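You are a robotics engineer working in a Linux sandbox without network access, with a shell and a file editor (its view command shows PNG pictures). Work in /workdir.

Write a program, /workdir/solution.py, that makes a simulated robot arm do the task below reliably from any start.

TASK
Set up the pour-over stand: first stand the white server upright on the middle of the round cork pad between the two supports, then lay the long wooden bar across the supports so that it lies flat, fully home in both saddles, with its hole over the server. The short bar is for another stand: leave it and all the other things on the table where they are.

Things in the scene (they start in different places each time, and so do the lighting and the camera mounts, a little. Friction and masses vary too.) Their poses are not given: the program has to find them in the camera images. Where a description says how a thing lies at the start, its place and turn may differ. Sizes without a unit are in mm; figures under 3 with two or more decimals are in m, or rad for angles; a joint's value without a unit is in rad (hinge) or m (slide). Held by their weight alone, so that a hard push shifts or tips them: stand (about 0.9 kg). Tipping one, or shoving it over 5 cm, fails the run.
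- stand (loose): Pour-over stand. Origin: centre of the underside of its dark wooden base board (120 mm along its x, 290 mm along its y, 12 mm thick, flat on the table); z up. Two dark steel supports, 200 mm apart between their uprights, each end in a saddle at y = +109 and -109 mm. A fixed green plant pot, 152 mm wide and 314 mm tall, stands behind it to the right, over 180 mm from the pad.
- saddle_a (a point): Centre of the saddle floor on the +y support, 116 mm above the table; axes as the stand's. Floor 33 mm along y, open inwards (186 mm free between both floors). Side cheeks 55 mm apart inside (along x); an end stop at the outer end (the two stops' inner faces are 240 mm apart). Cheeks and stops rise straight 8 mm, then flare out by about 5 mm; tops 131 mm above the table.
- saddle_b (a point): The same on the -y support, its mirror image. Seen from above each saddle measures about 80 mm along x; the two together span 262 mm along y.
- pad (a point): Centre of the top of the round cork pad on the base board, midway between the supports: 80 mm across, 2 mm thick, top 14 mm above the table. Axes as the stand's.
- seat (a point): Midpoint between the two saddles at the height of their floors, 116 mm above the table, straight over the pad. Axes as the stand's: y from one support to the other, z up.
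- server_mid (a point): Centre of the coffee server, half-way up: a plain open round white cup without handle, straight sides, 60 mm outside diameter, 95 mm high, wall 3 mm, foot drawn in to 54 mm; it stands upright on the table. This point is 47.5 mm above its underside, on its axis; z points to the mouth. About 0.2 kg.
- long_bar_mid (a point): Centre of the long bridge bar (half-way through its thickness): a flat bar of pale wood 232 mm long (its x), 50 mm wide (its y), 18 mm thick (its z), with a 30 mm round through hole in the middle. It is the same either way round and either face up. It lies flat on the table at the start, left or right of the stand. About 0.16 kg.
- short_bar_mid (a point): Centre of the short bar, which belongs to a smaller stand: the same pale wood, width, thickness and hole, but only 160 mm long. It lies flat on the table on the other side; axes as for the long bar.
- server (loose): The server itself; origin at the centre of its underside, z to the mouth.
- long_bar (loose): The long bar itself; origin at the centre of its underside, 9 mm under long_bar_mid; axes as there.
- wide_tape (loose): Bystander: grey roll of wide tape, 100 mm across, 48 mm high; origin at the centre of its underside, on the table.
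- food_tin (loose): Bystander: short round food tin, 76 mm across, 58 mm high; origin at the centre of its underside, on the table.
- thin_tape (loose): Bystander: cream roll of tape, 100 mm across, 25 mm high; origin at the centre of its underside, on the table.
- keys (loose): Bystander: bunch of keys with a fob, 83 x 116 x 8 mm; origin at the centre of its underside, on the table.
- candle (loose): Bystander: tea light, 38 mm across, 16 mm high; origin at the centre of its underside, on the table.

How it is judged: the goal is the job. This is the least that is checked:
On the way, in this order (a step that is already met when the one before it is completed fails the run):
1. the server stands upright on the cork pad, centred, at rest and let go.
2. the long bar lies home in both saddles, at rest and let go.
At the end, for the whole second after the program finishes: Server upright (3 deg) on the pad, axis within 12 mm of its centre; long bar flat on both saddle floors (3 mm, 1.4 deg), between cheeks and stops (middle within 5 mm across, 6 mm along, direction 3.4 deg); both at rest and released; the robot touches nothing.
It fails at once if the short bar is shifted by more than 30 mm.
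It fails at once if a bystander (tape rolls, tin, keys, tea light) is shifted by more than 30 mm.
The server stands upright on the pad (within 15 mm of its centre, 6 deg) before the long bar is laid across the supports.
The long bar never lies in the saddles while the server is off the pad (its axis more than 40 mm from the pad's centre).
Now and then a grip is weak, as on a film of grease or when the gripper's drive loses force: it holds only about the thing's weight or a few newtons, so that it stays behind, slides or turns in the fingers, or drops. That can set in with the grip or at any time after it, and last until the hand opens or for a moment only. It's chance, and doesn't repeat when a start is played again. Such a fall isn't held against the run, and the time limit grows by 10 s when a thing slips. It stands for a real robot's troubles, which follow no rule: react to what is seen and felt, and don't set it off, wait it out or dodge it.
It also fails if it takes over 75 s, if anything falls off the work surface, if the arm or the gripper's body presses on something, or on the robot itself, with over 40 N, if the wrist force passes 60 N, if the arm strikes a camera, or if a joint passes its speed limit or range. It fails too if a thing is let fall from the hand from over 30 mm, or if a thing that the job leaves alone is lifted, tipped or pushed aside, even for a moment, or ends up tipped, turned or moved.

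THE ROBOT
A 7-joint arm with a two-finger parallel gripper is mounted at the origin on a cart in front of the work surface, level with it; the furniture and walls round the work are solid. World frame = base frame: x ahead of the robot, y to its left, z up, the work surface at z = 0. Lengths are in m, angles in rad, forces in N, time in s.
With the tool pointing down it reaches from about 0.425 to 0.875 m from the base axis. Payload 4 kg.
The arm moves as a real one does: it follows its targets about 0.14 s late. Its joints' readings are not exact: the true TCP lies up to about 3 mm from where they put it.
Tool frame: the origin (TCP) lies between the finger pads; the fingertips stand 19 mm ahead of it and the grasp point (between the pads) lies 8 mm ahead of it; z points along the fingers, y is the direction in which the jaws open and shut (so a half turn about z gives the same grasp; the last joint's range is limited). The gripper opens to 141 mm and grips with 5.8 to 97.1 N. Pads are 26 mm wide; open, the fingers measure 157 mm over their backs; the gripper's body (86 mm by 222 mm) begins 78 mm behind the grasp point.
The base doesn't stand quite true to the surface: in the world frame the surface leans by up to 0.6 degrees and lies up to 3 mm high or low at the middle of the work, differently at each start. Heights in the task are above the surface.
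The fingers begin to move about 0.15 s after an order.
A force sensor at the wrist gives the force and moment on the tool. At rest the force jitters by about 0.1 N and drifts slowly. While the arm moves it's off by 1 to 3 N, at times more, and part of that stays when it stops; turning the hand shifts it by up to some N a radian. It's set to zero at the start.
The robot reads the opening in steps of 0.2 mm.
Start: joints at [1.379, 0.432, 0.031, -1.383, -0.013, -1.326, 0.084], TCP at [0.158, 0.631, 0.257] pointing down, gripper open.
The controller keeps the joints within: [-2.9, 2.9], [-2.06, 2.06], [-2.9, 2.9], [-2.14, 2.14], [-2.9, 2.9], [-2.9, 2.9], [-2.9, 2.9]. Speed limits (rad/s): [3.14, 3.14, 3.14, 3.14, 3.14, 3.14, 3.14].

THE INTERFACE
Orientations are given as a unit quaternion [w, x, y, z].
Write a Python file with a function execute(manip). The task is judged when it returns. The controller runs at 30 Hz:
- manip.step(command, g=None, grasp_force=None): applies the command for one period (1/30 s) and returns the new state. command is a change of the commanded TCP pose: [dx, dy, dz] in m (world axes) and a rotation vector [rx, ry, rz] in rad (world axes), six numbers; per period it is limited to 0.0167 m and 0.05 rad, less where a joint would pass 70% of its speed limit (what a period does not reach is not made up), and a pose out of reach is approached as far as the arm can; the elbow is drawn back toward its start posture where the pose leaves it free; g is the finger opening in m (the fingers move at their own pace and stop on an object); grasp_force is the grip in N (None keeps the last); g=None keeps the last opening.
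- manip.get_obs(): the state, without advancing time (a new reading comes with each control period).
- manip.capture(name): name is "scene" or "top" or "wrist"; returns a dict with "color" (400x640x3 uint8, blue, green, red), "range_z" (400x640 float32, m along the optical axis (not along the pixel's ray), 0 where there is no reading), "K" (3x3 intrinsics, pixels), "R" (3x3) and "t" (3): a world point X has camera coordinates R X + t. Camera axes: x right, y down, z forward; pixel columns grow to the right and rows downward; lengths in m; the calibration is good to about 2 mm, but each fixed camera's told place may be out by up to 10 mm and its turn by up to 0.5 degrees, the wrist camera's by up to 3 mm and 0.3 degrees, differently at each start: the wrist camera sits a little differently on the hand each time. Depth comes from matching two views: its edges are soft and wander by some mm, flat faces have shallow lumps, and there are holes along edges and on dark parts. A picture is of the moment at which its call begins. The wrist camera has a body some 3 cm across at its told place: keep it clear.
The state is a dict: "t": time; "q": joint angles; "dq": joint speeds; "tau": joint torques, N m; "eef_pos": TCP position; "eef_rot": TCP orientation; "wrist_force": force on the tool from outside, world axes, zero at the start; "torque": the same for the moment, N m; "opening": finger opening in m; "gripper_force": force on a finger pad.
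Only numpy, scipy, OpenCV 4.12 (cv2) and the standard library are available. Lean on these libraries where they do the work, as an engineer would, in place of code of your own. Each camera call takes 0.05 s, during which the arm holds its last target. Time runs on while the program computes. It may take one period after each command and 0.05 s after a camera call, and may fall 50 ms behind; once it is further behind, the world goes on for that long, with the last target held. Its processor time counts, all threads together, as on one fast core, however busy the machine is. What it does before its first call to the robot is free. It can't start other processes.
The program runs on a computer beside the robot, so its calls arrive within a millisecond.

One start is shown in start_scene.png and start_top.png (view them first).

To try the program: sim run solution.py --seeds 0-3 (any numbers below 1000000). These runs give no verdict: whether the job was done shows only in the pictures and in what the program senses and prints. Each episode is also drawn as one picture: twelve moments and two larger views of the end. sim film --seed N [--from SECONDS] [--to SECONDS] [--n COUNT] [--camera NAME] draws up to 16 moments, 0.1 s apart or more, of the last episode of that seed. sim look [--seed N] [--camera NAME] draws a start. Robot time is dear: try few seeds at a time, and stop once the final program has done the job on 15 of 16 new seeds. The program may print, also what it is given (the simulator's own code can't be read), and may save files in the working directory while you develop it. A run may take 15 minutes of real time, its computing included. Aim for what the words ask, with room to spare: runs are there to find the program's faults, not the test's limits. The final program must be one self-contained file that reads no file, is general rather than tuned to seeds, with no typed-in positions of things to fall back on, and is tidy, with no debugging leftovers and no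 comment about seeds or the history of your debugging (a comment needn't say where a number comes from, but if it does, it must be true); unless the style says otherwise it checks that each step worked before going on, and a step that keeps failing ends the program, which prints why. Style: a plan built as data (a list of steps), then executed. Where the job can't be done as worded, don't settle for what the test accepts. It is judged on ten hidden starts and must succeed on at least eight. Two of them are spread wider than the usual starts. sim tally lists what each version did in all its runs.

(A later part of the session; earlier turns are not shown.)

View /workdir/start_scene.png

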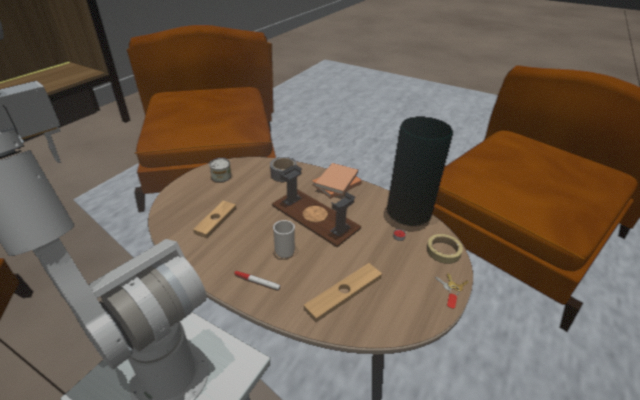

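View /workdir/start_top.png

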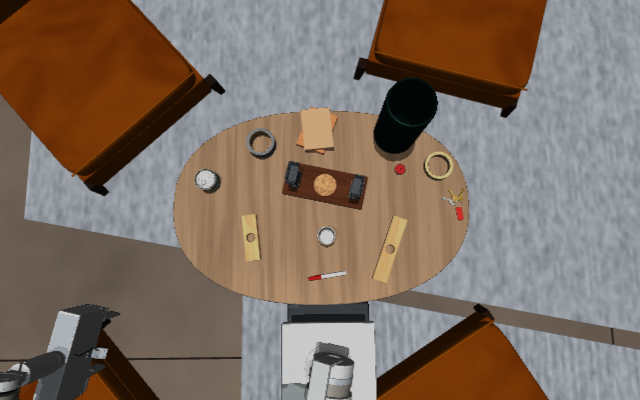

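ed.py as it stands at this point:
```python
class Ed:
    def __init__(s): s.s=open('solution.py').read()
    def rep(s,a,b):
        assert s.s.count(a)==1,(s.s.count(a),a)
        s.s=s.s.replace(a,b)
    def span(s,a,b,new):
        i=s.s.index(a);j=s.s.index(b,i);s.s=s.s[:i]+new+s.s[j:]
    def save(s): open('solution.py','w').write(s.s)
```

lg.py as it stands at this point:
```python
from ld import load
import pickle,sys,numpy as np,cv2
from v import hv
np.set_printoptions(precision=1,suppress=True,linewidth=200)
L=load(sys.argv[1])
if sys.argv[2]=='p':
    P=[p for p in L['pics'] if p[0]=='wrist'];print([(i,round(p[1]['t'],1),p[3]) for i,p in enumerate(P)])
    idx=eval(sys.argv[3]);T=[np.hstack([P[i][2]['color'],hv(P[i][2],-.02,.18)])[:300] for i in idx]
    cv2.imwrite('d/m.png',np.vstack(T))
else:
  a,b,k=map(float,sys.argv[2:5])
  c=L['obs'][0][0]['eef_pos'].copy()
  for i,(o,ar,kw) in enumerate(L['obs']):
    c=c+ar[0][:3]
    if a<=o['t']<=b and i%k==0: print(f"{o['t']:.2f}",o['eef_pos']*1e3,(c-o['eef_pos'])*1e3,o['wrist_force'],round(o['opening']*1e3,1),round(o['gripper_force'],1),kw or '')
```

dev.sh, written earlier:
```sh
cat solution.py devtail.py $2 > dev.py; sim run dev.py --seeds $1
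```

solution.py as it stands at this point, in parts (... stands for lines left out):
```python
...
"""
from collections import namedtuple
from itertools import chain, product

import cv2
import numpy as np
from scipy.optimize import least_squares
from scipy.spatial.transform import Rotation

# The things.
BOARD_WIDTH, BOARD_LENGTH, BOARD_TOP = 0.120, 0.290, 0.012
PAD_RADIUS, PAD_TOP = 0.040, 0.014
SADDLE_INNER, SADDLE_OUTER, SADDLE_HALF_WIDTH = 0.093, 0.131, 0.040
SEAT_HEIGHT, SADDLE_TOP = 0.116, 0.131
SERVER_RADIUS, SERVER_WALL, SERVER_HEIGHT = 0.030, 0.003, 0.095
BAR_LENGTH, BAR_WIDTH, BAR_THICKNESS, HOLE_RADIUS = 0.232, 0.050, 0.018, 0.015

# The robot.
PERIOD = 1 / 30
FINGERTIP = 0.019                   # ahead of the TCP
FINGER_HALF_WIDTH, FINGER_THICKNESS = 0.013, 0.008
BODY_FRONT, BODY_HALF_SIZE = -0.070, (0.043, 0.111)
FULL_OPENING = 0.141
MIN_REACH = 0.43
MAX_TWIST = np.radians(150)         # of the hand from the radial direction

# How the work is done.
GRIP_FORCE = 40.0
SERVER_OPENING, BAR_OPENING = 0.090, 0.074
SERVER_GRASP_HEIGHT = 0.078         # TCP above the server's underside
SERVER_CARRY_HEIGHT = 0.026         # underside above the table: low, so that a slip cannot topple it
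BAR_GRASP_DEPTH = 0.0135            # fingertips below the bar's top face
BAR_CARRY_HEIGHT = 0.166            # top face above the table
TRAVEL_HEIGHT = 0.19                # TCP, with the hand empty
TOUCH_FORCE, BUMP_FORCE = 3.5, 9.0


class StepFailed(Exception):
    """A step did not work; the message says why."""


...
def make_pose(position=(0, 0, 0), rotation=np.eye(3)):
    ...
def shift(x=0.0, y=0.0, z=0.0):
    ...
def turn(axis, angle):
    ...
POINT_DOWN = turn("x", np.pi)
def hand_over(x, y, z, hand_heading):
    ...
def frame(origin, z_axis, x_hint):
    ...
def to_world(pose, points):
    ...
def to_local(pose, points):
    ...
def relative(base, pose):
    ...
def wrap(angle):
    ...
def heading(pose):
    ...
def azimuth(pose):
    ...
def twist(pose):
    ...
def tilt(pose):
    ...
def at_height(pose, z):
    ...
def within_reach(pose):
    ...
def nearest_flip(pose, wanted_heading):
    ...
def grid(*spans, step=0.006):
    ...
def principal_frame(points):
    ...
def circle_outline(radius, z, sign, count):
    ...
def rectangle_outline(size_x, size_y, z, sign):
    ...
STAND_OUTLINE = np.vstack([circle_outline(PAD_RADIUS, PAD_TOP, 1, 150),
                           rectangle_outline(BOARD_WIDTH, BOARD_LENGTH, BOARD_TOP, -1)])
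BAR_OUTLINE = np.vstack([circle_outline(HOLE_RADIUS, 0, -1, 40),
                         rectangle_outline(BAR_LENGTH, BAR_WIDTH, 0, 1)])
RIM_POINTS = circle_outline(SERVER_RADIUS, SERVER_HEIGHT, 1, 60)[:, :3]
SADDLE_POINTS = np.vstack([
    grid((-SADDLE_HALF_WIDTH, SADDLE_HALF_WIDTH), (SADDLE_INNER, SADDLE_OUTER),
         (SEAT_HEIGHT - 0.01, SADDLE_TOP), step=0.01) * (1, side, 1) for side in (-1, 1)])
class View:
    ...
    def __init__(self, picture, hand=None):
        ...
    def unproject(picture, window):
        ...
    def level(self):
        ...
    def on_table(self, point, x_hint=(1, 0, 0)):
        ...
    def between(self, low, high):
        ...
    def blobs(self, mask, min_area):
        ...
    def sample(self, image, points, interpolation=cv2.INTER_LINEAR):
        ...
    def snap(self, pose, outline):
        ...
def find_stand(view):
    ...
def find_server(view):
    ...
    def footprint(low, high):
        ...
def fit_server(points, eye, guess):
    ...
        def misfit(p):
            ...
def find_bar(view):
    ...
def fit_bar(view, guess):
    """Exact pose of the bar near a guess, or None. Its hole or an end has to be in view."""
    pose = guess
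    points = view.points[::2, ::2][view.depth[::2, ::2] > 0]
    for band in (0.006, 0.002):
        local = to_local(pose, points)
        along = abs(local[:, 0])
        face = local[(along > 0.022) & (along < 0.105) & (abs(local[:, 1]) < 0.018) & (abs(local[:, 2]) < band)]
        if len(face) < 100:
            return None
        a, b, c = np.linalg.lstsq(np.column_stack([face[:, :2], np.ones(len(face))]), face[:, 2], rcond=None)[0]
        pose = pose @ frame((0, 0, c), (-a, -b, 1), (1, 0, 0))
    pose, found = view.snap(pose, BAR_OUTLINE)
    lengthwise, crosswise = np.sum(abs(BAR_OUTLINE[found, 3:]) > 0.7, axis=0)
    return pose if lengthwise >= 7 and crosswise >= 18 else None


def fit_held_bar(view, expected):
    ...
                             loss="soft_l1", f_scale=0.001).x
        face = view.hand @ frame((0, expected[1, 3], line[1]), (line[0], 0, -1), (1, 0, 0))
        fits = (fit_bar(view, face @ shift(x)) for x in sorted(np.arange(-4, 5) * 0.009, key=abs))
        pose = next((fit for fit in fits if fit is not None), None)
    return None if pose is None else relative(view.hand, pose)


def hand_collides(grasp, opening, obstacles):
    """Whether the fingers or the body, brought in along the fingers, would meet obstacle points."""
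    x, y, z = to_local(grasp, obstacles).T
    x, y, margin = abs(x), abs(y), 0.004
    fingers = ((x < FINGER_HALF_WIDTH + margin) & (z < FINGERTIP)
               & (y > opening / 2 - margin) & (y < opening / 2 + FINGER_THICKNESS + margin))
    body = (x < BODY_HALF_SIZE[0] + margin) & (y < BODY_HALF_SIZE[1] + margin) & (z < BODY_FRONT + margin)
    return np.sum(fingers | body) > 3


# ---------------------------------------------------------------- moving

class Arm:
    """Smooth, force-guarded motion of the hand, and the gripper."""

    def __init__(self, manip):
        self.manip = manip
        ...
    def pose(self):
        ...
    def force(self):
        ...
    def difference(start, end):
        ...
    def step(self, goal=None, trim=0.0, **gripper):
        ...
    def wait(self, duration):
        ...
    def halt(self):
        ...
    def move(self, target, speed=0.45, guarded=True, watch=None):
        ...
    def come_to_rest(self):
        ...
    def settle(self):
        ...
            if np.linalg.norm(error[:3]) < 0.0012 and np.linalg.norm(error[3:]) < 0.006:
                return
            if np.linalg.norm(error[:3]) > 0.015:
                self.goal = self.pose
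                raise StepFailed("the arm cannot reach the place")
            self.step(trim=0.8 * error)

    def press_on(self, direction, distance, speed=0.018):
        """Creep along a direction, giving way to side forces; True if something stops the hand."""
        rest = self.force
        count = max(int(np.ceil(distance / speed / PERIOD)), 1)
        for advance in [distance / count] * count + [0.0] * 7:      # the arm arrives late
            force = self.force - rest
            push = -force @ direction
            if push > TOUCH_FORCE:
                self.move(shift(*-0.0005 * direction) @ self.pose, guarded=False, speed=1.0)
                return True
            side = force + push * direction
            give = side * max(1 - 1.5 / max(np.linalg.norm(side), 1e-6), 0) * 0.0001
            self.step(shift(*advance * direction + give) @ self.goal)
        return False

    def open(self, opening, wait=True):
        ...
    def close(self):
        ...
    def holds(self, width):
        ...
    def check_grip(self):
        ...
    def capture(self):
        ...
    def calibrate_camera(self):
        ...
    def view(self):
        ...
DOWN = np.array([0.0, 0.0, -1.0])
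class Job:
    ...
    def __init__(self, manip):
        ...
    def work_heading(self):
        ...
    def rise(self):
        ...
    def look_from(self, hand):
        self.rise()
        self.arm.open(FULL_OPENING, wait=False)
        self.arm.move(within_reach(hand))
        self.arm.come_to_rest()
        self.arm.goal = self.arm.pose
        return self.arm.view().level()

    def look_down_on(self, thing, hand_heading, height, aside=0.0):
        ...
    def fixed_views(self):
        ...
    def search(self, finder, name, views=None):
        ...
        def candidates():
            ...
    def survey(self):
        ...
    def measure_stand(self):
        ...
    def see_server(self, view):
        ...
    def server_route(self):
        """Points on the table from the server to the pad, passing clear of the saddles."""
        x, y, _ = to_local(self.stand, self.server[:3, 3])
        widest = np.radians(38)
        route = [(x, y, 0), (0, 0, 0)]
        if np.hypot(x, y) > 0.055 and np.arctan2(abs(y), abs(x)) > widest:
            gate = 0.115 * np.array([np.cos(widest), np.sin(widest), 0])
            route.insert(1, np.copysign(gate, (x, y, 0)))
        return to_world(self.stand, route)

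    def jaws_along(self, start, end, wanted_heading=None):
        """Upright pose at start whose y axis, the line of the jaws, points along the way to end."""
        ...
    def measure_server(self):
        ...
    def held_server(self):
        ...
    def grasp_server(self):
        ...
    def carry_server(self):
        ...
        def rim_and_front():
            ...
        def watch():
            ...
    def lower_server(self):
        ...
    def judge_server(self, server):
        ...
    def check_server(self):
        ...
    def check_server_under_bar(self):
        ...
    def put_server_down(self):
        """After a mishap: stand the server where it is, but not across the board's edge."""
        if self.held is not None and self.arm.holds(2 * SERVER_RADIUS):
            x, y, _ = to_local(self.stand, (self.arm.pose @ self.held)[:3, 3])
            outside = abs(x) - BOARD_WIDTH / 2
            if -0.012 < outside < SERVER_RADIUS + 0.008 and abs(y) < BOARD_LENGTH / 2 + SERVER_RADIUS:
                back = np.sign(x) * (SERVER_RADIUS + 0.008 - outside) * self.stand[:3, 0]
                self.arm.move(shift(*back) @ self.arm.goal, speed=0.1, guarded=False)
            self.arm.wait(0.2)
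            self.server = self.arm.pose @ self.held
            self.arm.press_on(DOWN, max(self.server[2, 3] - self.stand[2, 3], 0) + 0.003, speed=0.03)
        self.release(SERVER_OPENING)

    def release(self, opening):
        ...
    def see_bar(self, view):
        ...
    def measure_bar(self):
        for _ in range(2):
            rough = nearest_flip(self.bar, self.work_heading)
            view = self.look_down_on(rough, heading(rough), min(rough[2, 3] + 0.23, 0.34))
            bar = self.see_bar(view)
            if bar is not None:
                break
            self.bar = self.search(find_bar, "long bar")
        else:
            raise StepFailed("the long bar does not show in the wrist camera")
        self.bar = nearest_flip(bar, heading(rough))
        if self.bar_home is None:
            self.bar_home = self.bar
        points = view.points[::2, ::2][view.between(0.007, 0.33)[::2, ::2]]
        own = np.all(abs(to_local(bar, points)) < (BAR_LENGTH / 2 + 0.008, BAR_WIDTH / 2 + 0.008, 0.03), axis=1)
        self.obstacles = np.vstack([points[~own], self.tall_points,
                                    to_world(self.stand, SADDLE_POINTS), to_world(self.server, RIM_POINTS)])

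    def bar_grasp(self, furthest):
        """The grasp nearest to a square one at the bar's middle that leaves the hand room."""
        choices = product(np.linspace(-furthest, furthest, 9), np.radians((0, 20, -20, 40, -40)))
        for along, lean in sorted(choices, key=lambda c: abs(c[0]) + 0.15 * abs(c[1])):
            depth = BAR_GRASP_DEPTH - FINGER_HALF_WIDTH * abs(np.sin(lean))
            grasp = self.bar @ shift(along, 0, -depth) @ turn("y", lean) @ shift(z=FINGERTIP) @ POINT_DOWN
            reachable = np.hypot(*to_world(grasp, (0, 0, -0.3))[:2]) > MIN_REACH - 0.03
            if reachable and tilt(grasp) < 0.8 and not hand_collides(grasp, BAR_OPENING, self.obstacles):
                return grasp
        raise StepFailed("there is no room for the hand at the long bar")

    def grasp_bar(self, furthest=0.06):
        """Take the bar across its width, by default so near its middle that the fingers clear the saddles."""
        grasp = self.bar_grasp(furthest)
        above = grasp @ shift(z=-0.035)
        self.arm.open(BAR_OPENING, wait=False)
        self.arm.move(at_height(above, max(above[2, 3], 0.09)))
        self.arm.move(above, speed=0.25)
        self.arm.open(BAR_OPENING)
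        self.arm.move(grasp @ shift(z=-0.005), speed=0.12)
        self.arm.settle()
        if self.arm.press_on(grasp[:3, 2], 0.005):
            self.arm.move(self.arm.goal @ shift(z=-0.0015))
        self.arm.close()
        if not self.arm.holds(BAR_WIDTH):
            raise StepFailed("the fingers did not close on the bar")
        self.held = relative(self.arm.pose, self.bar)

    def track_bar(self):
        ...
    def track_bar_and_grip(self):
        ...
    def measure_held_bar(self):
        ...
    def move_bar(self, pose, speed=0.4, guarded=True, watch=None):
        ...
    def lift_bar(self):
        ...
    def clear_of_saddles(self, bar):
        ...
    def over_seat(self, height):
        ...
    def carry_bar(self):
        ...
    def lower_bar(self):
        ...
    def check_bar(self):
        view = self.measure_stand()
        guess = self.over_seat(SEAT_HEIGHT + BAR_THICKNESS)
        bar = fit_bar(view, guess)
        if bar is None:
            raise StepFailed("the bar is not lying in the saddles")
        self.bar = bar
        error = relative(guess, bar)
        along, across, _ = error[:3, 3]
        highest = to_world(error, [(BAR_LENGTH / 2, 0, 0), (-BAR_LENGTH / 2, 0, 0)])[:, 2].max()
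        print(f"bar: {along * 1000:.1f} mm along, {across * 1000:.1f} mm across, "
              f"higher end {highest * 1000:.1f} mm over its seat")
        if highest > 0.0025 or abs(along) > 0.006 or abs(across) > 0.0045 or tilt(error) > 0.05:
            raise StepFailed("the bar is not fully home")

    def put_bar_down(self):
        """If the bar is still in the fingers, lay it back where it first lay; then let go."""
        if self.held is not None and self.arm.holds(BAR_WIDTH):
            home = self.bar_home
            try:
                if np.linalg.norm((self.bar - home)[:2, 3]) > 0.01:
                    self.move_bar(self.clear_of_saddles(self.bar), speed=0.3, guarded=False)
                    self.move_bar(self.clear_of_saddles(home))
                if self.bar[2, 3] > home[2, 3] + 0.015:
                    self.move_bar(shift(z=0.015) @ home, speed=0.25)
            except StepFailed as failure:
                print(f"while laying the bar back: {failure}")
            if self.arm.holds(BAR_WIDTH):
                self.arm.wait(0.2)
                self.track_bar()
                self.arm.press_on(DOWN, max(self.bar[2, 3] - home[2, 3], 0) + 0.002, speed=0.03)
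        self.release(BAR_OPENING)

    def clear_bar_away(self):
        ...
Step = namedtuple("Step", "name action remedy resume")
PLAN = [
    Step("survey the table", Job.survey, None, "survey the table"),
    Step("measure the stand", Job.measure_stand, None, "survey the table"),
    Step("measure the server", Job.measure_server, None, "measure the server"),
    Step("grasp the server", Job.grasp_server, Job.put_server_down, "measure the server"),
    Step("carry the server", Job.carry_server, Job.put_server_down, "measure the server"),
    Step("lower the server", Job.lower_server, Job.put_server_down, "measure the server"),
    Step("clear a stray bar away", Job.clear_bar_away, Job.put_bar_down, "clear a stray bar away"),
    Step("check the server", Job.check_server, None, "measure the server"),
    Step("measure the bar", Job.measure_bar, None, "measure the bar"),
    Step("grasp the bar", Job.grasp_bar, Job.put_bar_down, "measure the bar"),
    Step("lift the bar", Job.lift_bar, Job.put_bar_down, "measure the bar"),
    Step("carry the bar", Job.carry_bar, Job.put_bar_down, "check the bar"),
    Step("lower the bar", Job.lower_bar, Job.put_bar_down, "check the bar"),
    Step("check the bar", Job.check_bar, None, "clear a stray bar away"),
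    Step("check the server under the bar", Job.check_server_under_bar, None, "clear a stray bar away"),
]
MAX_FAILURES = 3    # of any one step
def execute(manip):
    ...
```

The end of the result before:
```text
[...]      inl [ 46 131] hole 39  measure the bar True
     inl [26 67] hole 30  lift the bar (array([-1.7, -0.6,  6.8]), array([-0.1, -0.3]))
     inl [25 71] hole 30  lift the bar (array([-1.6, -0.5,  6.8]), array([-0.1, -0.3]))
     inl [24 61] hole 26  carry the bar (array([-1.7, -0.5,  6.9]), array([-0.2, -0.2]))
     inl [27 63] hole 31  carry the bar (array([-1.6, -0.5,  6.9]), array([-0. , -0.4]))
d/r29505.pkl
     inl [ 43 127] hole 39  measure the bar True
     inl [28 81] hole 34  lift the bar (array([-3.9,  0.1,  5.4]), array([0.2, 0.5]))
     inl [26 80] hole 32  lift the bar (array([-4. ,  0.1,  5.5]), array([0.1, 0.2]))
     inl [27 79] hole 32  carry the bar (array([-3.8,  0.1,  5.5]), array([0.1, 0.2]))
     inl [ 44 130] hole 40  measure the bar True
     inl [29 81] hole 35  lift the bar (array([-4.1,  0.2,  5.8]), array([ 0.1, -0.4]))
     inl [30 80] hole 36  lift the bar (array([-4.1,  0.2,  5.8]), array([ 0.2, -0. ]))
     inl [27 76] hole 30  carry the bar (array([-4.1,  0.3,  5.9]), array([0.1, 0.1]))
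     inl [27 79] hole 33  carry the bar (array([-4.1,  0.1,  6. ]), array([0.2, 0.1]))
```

```bash
cd /workdir; rm d/r*.pkl*; python3 - <<'E'
from ed import Ed
e=Ed()
e.rep("lengthwise >= 7 and crosswise >= 18","lengthwise >= 9 and crosswise >= 24")
e.span("def hand_collides","# ---------------------------------------------------------------- moving",'''def hand_collides(grasp, opening, eye, obstacles):
    """Whether fingers, body or camera (at eye), brought in along the fingers, would meet obstacle points."""
    local = to_local(grasp, obstacles)
    x, y, z, margin = abs(local[:, 0]), abs(local[:, 1]), local[:, 2], 0.004
    fingers = ((x < FINGER_HALF_WIDTH + margin) & (z < FINGERTIP)
               & (y > opening / 2 - margin) & (y < opening / 2 + FINGER_THICKNESS + margin))
    body = (x < BODY_HALF_SIZE[0] + margin) & (y < BODY_HALF_SIZE[1] + margin) & (z < BODY_FRONT + margin)
    camera = (np.linalg.norm(local[:, :2] - eye[:2], axis=1) < CAMERA_RADIUS) & (z < eye[2] + CAMERA_RADIUS)
    return np.sum(fingers | body | camera) > 3


''')
e.rep("FULL_OPENING = 0.141\n","CAMERA_RADIUS = 0.03                # with a margin\nFULL_OPENING = 0.141\n")
e.rep('''            if reachable and tilt(grasp) < 0.8 and not hand_collides(grasp, BAR_OPENING, self.obstacles):
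''','''            if (reachable and tilt(grasp) < 0.8
                    and not hand_collides(grasp, BAR_OPENING, self.eye_in_hand, self.obstacles)):
''')
e.span("        above = grasp @ shift(z=-0.035)","        self.arm.move(grasp @ shift(z=-0.005)",'''        run_in = max((TRAVEL_HEIGHT - grasp[2, 3]) / np.cos(tilt(grasp)), 0.05)
        self.arm.open(BAR_OPENING, wait=False)
        self.arm.move(grasp @ shift(z=-run_in))
        self.arm.open(BAR_OPENING)
        self.arm.move(grasp @ shift(z=-0.03), speed=0.35)
''')
e.rep('''                self.arm.wait(0.2)
                self.track_bar()
                self.arm.press_on(DOWN, max(self.bar[2, 3] - home[2, 3], 0) + 0.002, speed=0.03)''','''                self.arm.come_to_rest()
                self.bar = self.arm.pose @ self.held
                self.arm.press_on(DOWN, max(self.bar[2, 3] - home[2, 3], 0) + 0.004)''')
e.rep("0) + 0.003, speed=0.03)","0) + 0.003)")
e.rep("def press_on(self, direction, distance, speed=0.018):","def press_on(self, direction, distance):")
e.rep("distance / speed / PERIOD)), 1)","distance / CREEP_SPEED / PERIOD)), 1)")
e.rep("TOUCH_FORCE, BUMP","CREEP_SPEED = 0.018\nTOUCH_FORCE, BUMP")
e.rep("min(rough[2, 3] + 0.23, 0.34)","rough[2, 3] + 0.24")
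e.rep('''            route.insert(1, np.copysign(gate, (x, y, 0)))
''','''            route.insert(1, np.copysign(gate, (x, y, 0)))
            way = np.linspace(route[0], route[1], 30)
            if cdist(way[:, :2], SADDLE_POINTS[:, :2]).min() < SERVER_RADIUS + 0.007 and abs(y) > SADDLE_OUTER:
                route.insert(1, np.copysign((0.095, max(abs(y), 0.15), 0), (x, y, 0)))
''')
e.rep("from scipy.spatial.transform","from scipy.spatial.distance import cdist\nfrom scipy.spatial.transform")
e.rep('''        if bar is None:
            raise StepFailed("the bar is not lying in the saddles")
        self.bar = bar
''','''        self.bar = next(pose for pose in (find_bar(view), self.bar) if pose is not None)
        if bar is None:
            raise StepFailed("the bar is not lying in the saddles")
''')
e.save()
t=open('inj.py').read();t=t[:t.index('CASES={')]+"CASES={0:('server',.075),28790:('bar',.2),29447:('server',.11),28528:('bar',.12),29505:('bar',.015)}\n";open('inj.py','w').write(t)
E
sh dev.sh 7,3,0,2,8 inj.py
```

```text
seed 7: ran (83.92 s, 0.07 s of it while the program computed)
  peaks (forces smoothed over 0.04 s; joint_speed as a share of its limit): {'wrist_N': 10.11, 'joint_speed': 0.52}
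  printed:
    case 28790 ('bar', 0.2)
    server: 0.9 mm from the pad's centre
    23.9 s: could not carry the bar: the grip has gone weak
    while laying the bar back: the hand met something
    37.4 s: could not check the bar: the bar is not lying in the saddles
    server: 0.8 mm from the pad's centre
    inject 49.95
    50.7 s: could not carry the bar: the bar has left the fingers
    52.7 s: could not check the bar: the bar is not lying in the saddles
    server: 0.5 mm from the pad's centre
    bar: 0.4 mm along, 0.3 mm across, higher end 0.5 mm over its seat
    server: 0.8 mm from the pad's centre
    Done after 82.5 s.
    0.0:survey 0.0:measure 3.8:measure 5.5:grasp 7.9:carry 12.4:lower 14.5:clear 14.5:check 16.4:measure 18.3:grasp 21.9:lift 23.4:carry 34.1:check 37.4:clear 39.2:check 41.6:measure 43.5:grasp 47.0:lift 48.5:carry 51.3:check 52.7:clear 64.2:check 67.4:measure 69.3:grasp 72.8:lift 74.4:carry 77.5:lower 79.8:check 81.2:check
    d/r28790.pkl
seed 3: ran (40.15 s)
  peaks (forces smoothed over 0.04 s; joint_speed as a share of its limit): {'wrist_N': 11.65, 'joint_speed': 0.34}
  printed:
    case 29447 ('server', 0.11)
    inject 9.4333
    9.8 s: could not carry the server: the grip has gone weak
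    server: 1.1 mm from the pad's centre
    bar: 1.2 mm along, 0.3 mm across, higher end -0.2 mm over its seat
    server: 0.1 mm from the pad's centre
    Done after 38.8 s.
    0.0:survey 0.0:measure 3.6:measure 5.2:grasp 7.8:carry 12.3:measure 13.4:grasp 15.8:carry 18.4:lower 20.6:clear 20.6:check 22.5:measure 25.0:grasp 28.8:lift 30.4:carry 33.5:lower 36.0:check 37.5:check
    d/r29447.pkl
seed 0: ran (63.63 s, 0.05 s of it while the program computed)
  peaks (forces smoothed over 0.04 s; joint_speed as a share of its limit): {'wrist_N': 8.27, 'joint_speed': 0.36}
  printed:
    case 28528 ('bar', 0.12)
    server: 0.8 mm from the pad's centre
    inject 27.5667
    28.2 s: could not carry the bar: the bar has left the fingers
    bar: 4.5 mm along, 6.0 mm across, higher end 13.4 mm over its seat
    30.0 s: could not check the bar: the bar is not fully home
    39.5 s: could not clear a stray bar away: the long bar does not show in the wrist camera
    50.2 s: could not clear a stray bar away: the long bar does not show in the wrist camera
    61.0 s: could not clear a stray bar away: the long bar does not show in the wrist camera
    Stopped: 'clear a stray bar away' failed 3 times.
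    0.0:survey 0.0:measure 3.6:measure 5.2:grasp 7.6:carry 12.0:lower 14.1:clear 14.1:check 15.8:measure 19.1:grasp 22.7:lift 24.3:carry 28.8:check 30.0:clear 40.8:clear 51.5:clear
    d/r28528.pkl
seed 2: ran (30.39 s, 0.06 s of it while the program computed)
  peaks (forces smoothed over 0.04 s; joint_speed as a share of its limit): {'wrist_N': 17.03, 'joint_speed': 0.42}
  printed:
    case 29505 ('bar', 0.015)
    server: 1.9 mm from the pad's centre
    inject 24.9667
    25.9 s: could not carry the bar: the bar has left the fingers
    bar: 2.1 mm along, 0.7 mm across, higher end 0.6 mm over its seat
    server: 1.1 mm from the pad's centre
    Done after 29.0 s.
    0.0:survey 0.0:measure 3.6:measure 5.0:grasp 7.5:carry 11.9:lower 13.9:clear 13.9:check 15.8:measure 17.9:grasp 21.5:lift 23.1:carry 26.5:check 27.7:check
    d/r29505.pkl
seed 8: ran (39.72 s)
  peaks (forces smoothed over 0.04 s; joint_speed as a share of its limit): {'wrist_N': 8.31, 'joint_speed': 0.37}
  printed:
    case 30080 ('server', 0.075)
    inject 9.5667
    9.9 s: could not carry the server: the grip has gone weak
    server: 3.1 mm from the pad's centre
    bar: 0.0 mm along, -1.3 mm across, higher end 0.0 mm over its seat
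    server: 2.5 mm from the pad's centre
    Done after 38.4 s.
    0.0:survey 0.0:measure 3.5:measure 5.0:grasp 7.6:carry 11.3:measure 12.3:grasp 14.7:carry 16.7:lower 18.7:clear 18.7:check 20.9:measure 23.0:grasp 26.8:lift 28.4:carry 32.9:lower 35.4:check 37.1:check
    d/r30080.pkl
seed 0 drawn, picture: /workdir/pics/film_23_0.png
seed 2 drawn, picture: /workdir/pics/film_23_2.png
seed 3 drawn, picture: /workdir/pics/film_23_3.png
seed 7 drawn, picture: /workdir/pics/film_23_7.png
seed 8 drawn, picture: /workdir/pics/film_23_8.png
5 run
```

```bash
cd /workdir; python3 lg.py d/r28790.pkl 23.2 28 3;  python3 lg.py d/r28790.pkl 28 34 12; sim film --seed 7 --from 23.2 --to 34 --n 16 --camera scene;  python3 lg.py d/r28528.pkl p [-16,-15,-14,-13,-1] | tail -c 900
```

View /workdir/d/m.png

View /workdir/pics/part_4_7.png

```text
23.23 [487.8 427.6 133.9] [-0.9  1.6 24.7] [ 0.3 -0.2 -0.8] 49.8 40.0 
23.33 [488.1 427.4 153.4] [-1.3  1.9 16.7] [-0.1 -0.8 -1.7] 49.8 40.0 
23.43 [488.4 427.2 166.8] [-1.4  1.7  5.6] [ 0.3 -0.8 -0.2] 49.8 40.0 
23.53 [487.7 427.2 171.8] [ 1.7 -4.   0.6] [-0.1  0.2 -1. ] 49.8 40.0 
23.63 [488.9 424.7 173.5] [  5.2 -12.7  -1.1] [-0.8  0.  -1. ] 49.8 40.0 
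23.73 [493.3 415.9 174.5] [  4.5 -12.3  -2.1] [-0.6  0.4 -0.6] 49.9 11.7 
23.83 [498.2 403.1 174.6] [-4.  10.9 -1.5] [-3.6 -2.8  0.2] 49.8 40.0 
23.93 [501.  400.6 175.7] [-9.4 20.9 -2. ] [ 1.9 -4.2 -1.1] 49.8 40.0 
24.03 [492.9 416.4 176.1] [-1.5  5.3 -5.9] [ 0.5 -1.6 -1.9] 49.8 40.0 
24.13 [489.8 422.1 174.2] [ 0.9  0.2 -2.7] [ 0.2 -1.2 -2.1] 49.8 40.0 
24.23 [491.5 420.6 173.6] [-1.4  2.1  1.9] [ 0.2 -1.  -0.4] 49.8 40.0 
24.33 [492.2 419.5 173.4] [-2.1  3.1  2. ] [-0.1 -0.8 -1. ] 49.8 40.0 
24.43 [492.  418.4 173.3] [-2.   4.2  2.1] [-0.1 -1.  -1.7] 49.8 40.0 
24.53 [490.9 419.3 173.3] [-0.9  3.4  2.2] [-0.1 -0.9 -1.8] 49.8 40.0 
24.63 [489.9 420.8 173.8] [0.1 1.9 1.6] [-0.2 -0.6 -1.6] 49.8 40.0 
24.73 [489.2 422.1 174.5] [0.9 0.6 0.9] [ 0.  -0.8 -1.7] 49.8 40.0 
24.83 [488.2 423.2 175. ] [ 1.8 -0.6  0.4] [-0.  -0.6 -1.6] 49.8 40.0 
24.93 [487.4 424.3 175.3] [ 2.7 -1.7  0.1] [-0.6  0.4 -1.7] 49.8 40.0 
25.03 [488.1 423.5 175.5] [ 1.9 -0.8 -1.2] [-0.  -0.8 -1.7] 49.8 40.0 
25.13 [488.6 422.9 175.5] [ 1.4 -0.2 -3.1] [-0.  -0.5 -1.6] 49.8 40.0 
25.23 [489.2 422.7 175.5] [ 0.9  0.  -4.9] [-0.  -0.7 -1.5] 49.8 40.0 
25.33 [490.3 422.9 175.4] [-0.3 -0.2 -6.5] [ 0.2 -0.3 -1.4] 49.8 40.0 
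25.43 [490.6 422.7 173.6] [-0.6 -0.  -6.5] [ 0.3 -0.8 -1.4] 49.8 40.0 
25.53 [490.3 422.1 170.4] [-0.3  0.6 -5.2] [-0.1 -0.7 -1.5] 49.8 40.0 
25.63 [490.3 421.6 167.5] [-0.2  1.  -4.1] [ 0.1 -0.7 -1.6] 49.8 40.0 
25.73 [490.3 421.3 165. ] [-0.3  1.4 -3.3] [ 0.2 -0.9 -1.6] 49.8 40.0 
25.83 [490.4 421.  162.8] [-0.4  1.6 -2.9] [-0.  -0.5 -1.8] 49.8 40.0 
25.93 [490.6 420.8 160.8] [-0.5  1.8 -2.7] [-0.1 -0.6 -1.8] 49.8 40.0 
26.03 [490.4 421.  158.9] [-0.4  1.7 -2.6] [ 0.2 -0.5 -1.7] 49.8 40.0 
26.13 [490.2 421.2 157. ] [-0.2  1.5 -2.5] [ 0.2 -0.8 -1.8] 49.8 40.0 
26.23 [490.  421.4 155.2] [ 0.   1.2 -2.5] [-0.1 -0.7 -1.8] 49.8 40.0 
26.33 [489.9 421.6 153.4] [ 0.1  1.1 -2.5] [-0.1 -0.4 -1.4] 49.8 40.0 
26.43 [489.8 421.6 151.6] [ 0.2  1.1 -2.5] [ 0.1 -0.5 -1.5] 49.8 40.0 
26.53 [489.8 421.7 149.8] [ 0.3  1.  -2.5] [ 0.1 -0.8 -1.8] 49.8 40.0 
26.63 [489.7 421.7 148. ] [ 0.3  0.9 -2.5] [ 0.1 -0.7 -1.3] 49.8 40.0 
26.73 [489.8 421.7 146.2] [ 0.2  1.  -2.6] [ 0.1 -0.6 -1.6] 49.8 40.0 
26.83 [489.8 421.6 144.4] [ 0.2  1.1 -2.6] [-0.1 -0.5 -1.7] 49.8 40.0 
26.93 [489.8 421.7 142.6] [ 0.2  1.  -2.5] [ 0.1 -0.8 -1.7] 49.8 40.0 
27.03 [489.9 421.6 140.8] [ 0.1  1.1 -2.6] [ 0.1 -0.6 -1.8] 49.8 40.0 
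27.13 [489.9 421.6 139. ] [ 0.2  1.1 -2.5] [ 0.1 -0.8 -1.5] 49.8 40.0 
27.23 [489.9 421.6 137.2] [ 0.2  1.1 -2.6] [ 0.4 -0.7 -1.6] 49.8 40.0 
27.33 [489.8 421.6 135.4] [ 0.2  1.1 -2.5] [ 0.1 -0.6 -1.6] 49.8 40.0 
27.43 [489.9 421.6 133.6] [ 0.2  1.1 -2.6] [ 0.  -0.5 -1.8] 49.8 40.0 
27.53 [489.9 421.6 131.8] [ 0.2  1.1 -2.5] [ 0.  -0.6 -1.6] 49.8 40.0 
27.63 [489.8 421.6 130. ] [ 0.2  1.1 -2.5] [ 0.2 -0.5 -1.7] 49.8 40.0 
27.73 [489.9 421.6 128.2] [ 0.2  1.1 -2.5] [-0.  -0.6 -1.6] 49.8 40.0 
27.83 [489.9 421.6 126.4] [ 0.2  1.  -2.6] [ 0.1 -0.7 -1.4] 49.8 40.0 
27.93 [489.9 421.6 124.6] [ 0.1  1.1 -2.5] [ 0.2 -0.9 -1.8] 49.8 40.0 
28.33 [489.8 421.6 117.4] [ 0.2  1.  -2.5] [ 0.2 -0.6 -1.5] 49.8 40.0 
28.73 [489.9 421.6 110.3] [ 0.2  1.1 -2.5] [-0.  -0.5 -1.7] 49.8 40.0 
29.13 [489.8 421.6 103. ] [ 0.2  1.1 -2.5] [ 0.1 -0.5 -1.6] 49.8 40.0 
29.53 [489.9 421.6  95.9] [ 0.2  1.1 -2.5] [ 0.2 -0.6 -1.6] 49.8 40.0 
29.93 [489.9 421.6  88.7] [ 0.2  1.1 -2.5] [ 0.1 -0.5 -1.6] 49.8 40.0 
30.33 [489.9 421.6  81.5] [ 0.2  1.1 -2.5] [-0.1 -0.8 -1.5] 49.8 40.0 
30.73 [489.9 421.6  74.3] [ 0.1  1.1 -2.6] [-0.1 -0.5 -1.5] 49.8 40.0 
31.13 [489.9 421.6  67.1] [ 0.2  1.1 -2.5] [ 0.2 -0.8 -1.5] 49.8 40.0 
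31.53 [489.9 421.6  59.9] [ 0.2  1.1 -2.5] [ 0.3 -0.6 -1.7] 49.8 40.0 
31.93 [489.9 421.6  52.7] [ 0.2  1.1 -2.5] [ 0.1 -0.7 -1.6] 49.8 40.0 
32.33 [489.9 421.6  45.5] [ 0.1  1.1 -2.5] [-0.1 -0.7 -1.7] 49.8 40.0 
32.73 [489.8 421.6  38.3] [ 0.2  1.1 -2.5] [ 0.1 -0.6 -1.6] 49.8 40.0 
33.13 [489.9 421.6  32.6] [-0.1  1.6 -0.8] [-2.4 -1.5 10. ] 49.8 40.0 
33.53 [490.3 422.3  32.2] [-0.6  1.   0.3] [ 0.3 -0.6  1. ] 71.7 0.0 
33.93 [487.7 420.2  51.1] [ 2.1  2.2 17. ] [-0.2 -0.3 -0.9] 73.9 0.0 
picture: /workdir/pics/part_4_7.png
ver'), (19, 12.0, 'carry the server'), (20, 15.8, 'check the server'), (21, 19.1, 'measure the bar'), (22, 22.7, 'lift the bar'), (23, 23.4, 'lift the bar'), (24, 26.6, 'carry the bar'), (25, 30.0, 'check the bar'), (26, 31.2, 'clear a stray bar away'), (27, 33.2, 'clear a stray bar away'), (28, 34.8, 'clear a stray bar away'), (29, 35.9, 'clear a stray bar away'), (30, 37.9, 'clear a stray bar away'), (31, 39.5, 'clear a stray bar away'), (32, 41.9, 'clear a stray bar away'), (33, 43.8, 'clear a stray bar away'), (34, 45.4, 'clear a stray bar away'), (35, 46.7, 'clear a stray bar away'), (36, 48.6, 'clear a stray bar away'), (37, 50.2, 'clear a stray bar away'), (38, 52.6, 'clear a stray bar away'), (39, 54.6, 'clear a stray bar away'), (40, 56.2, 'clear a stray bar away'), (41, 57.5, 'clear a stray bar away'), (42, 59.4, 'clear a stray bar away'), (43, 61.0, 'clear a stray bar away')]
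```

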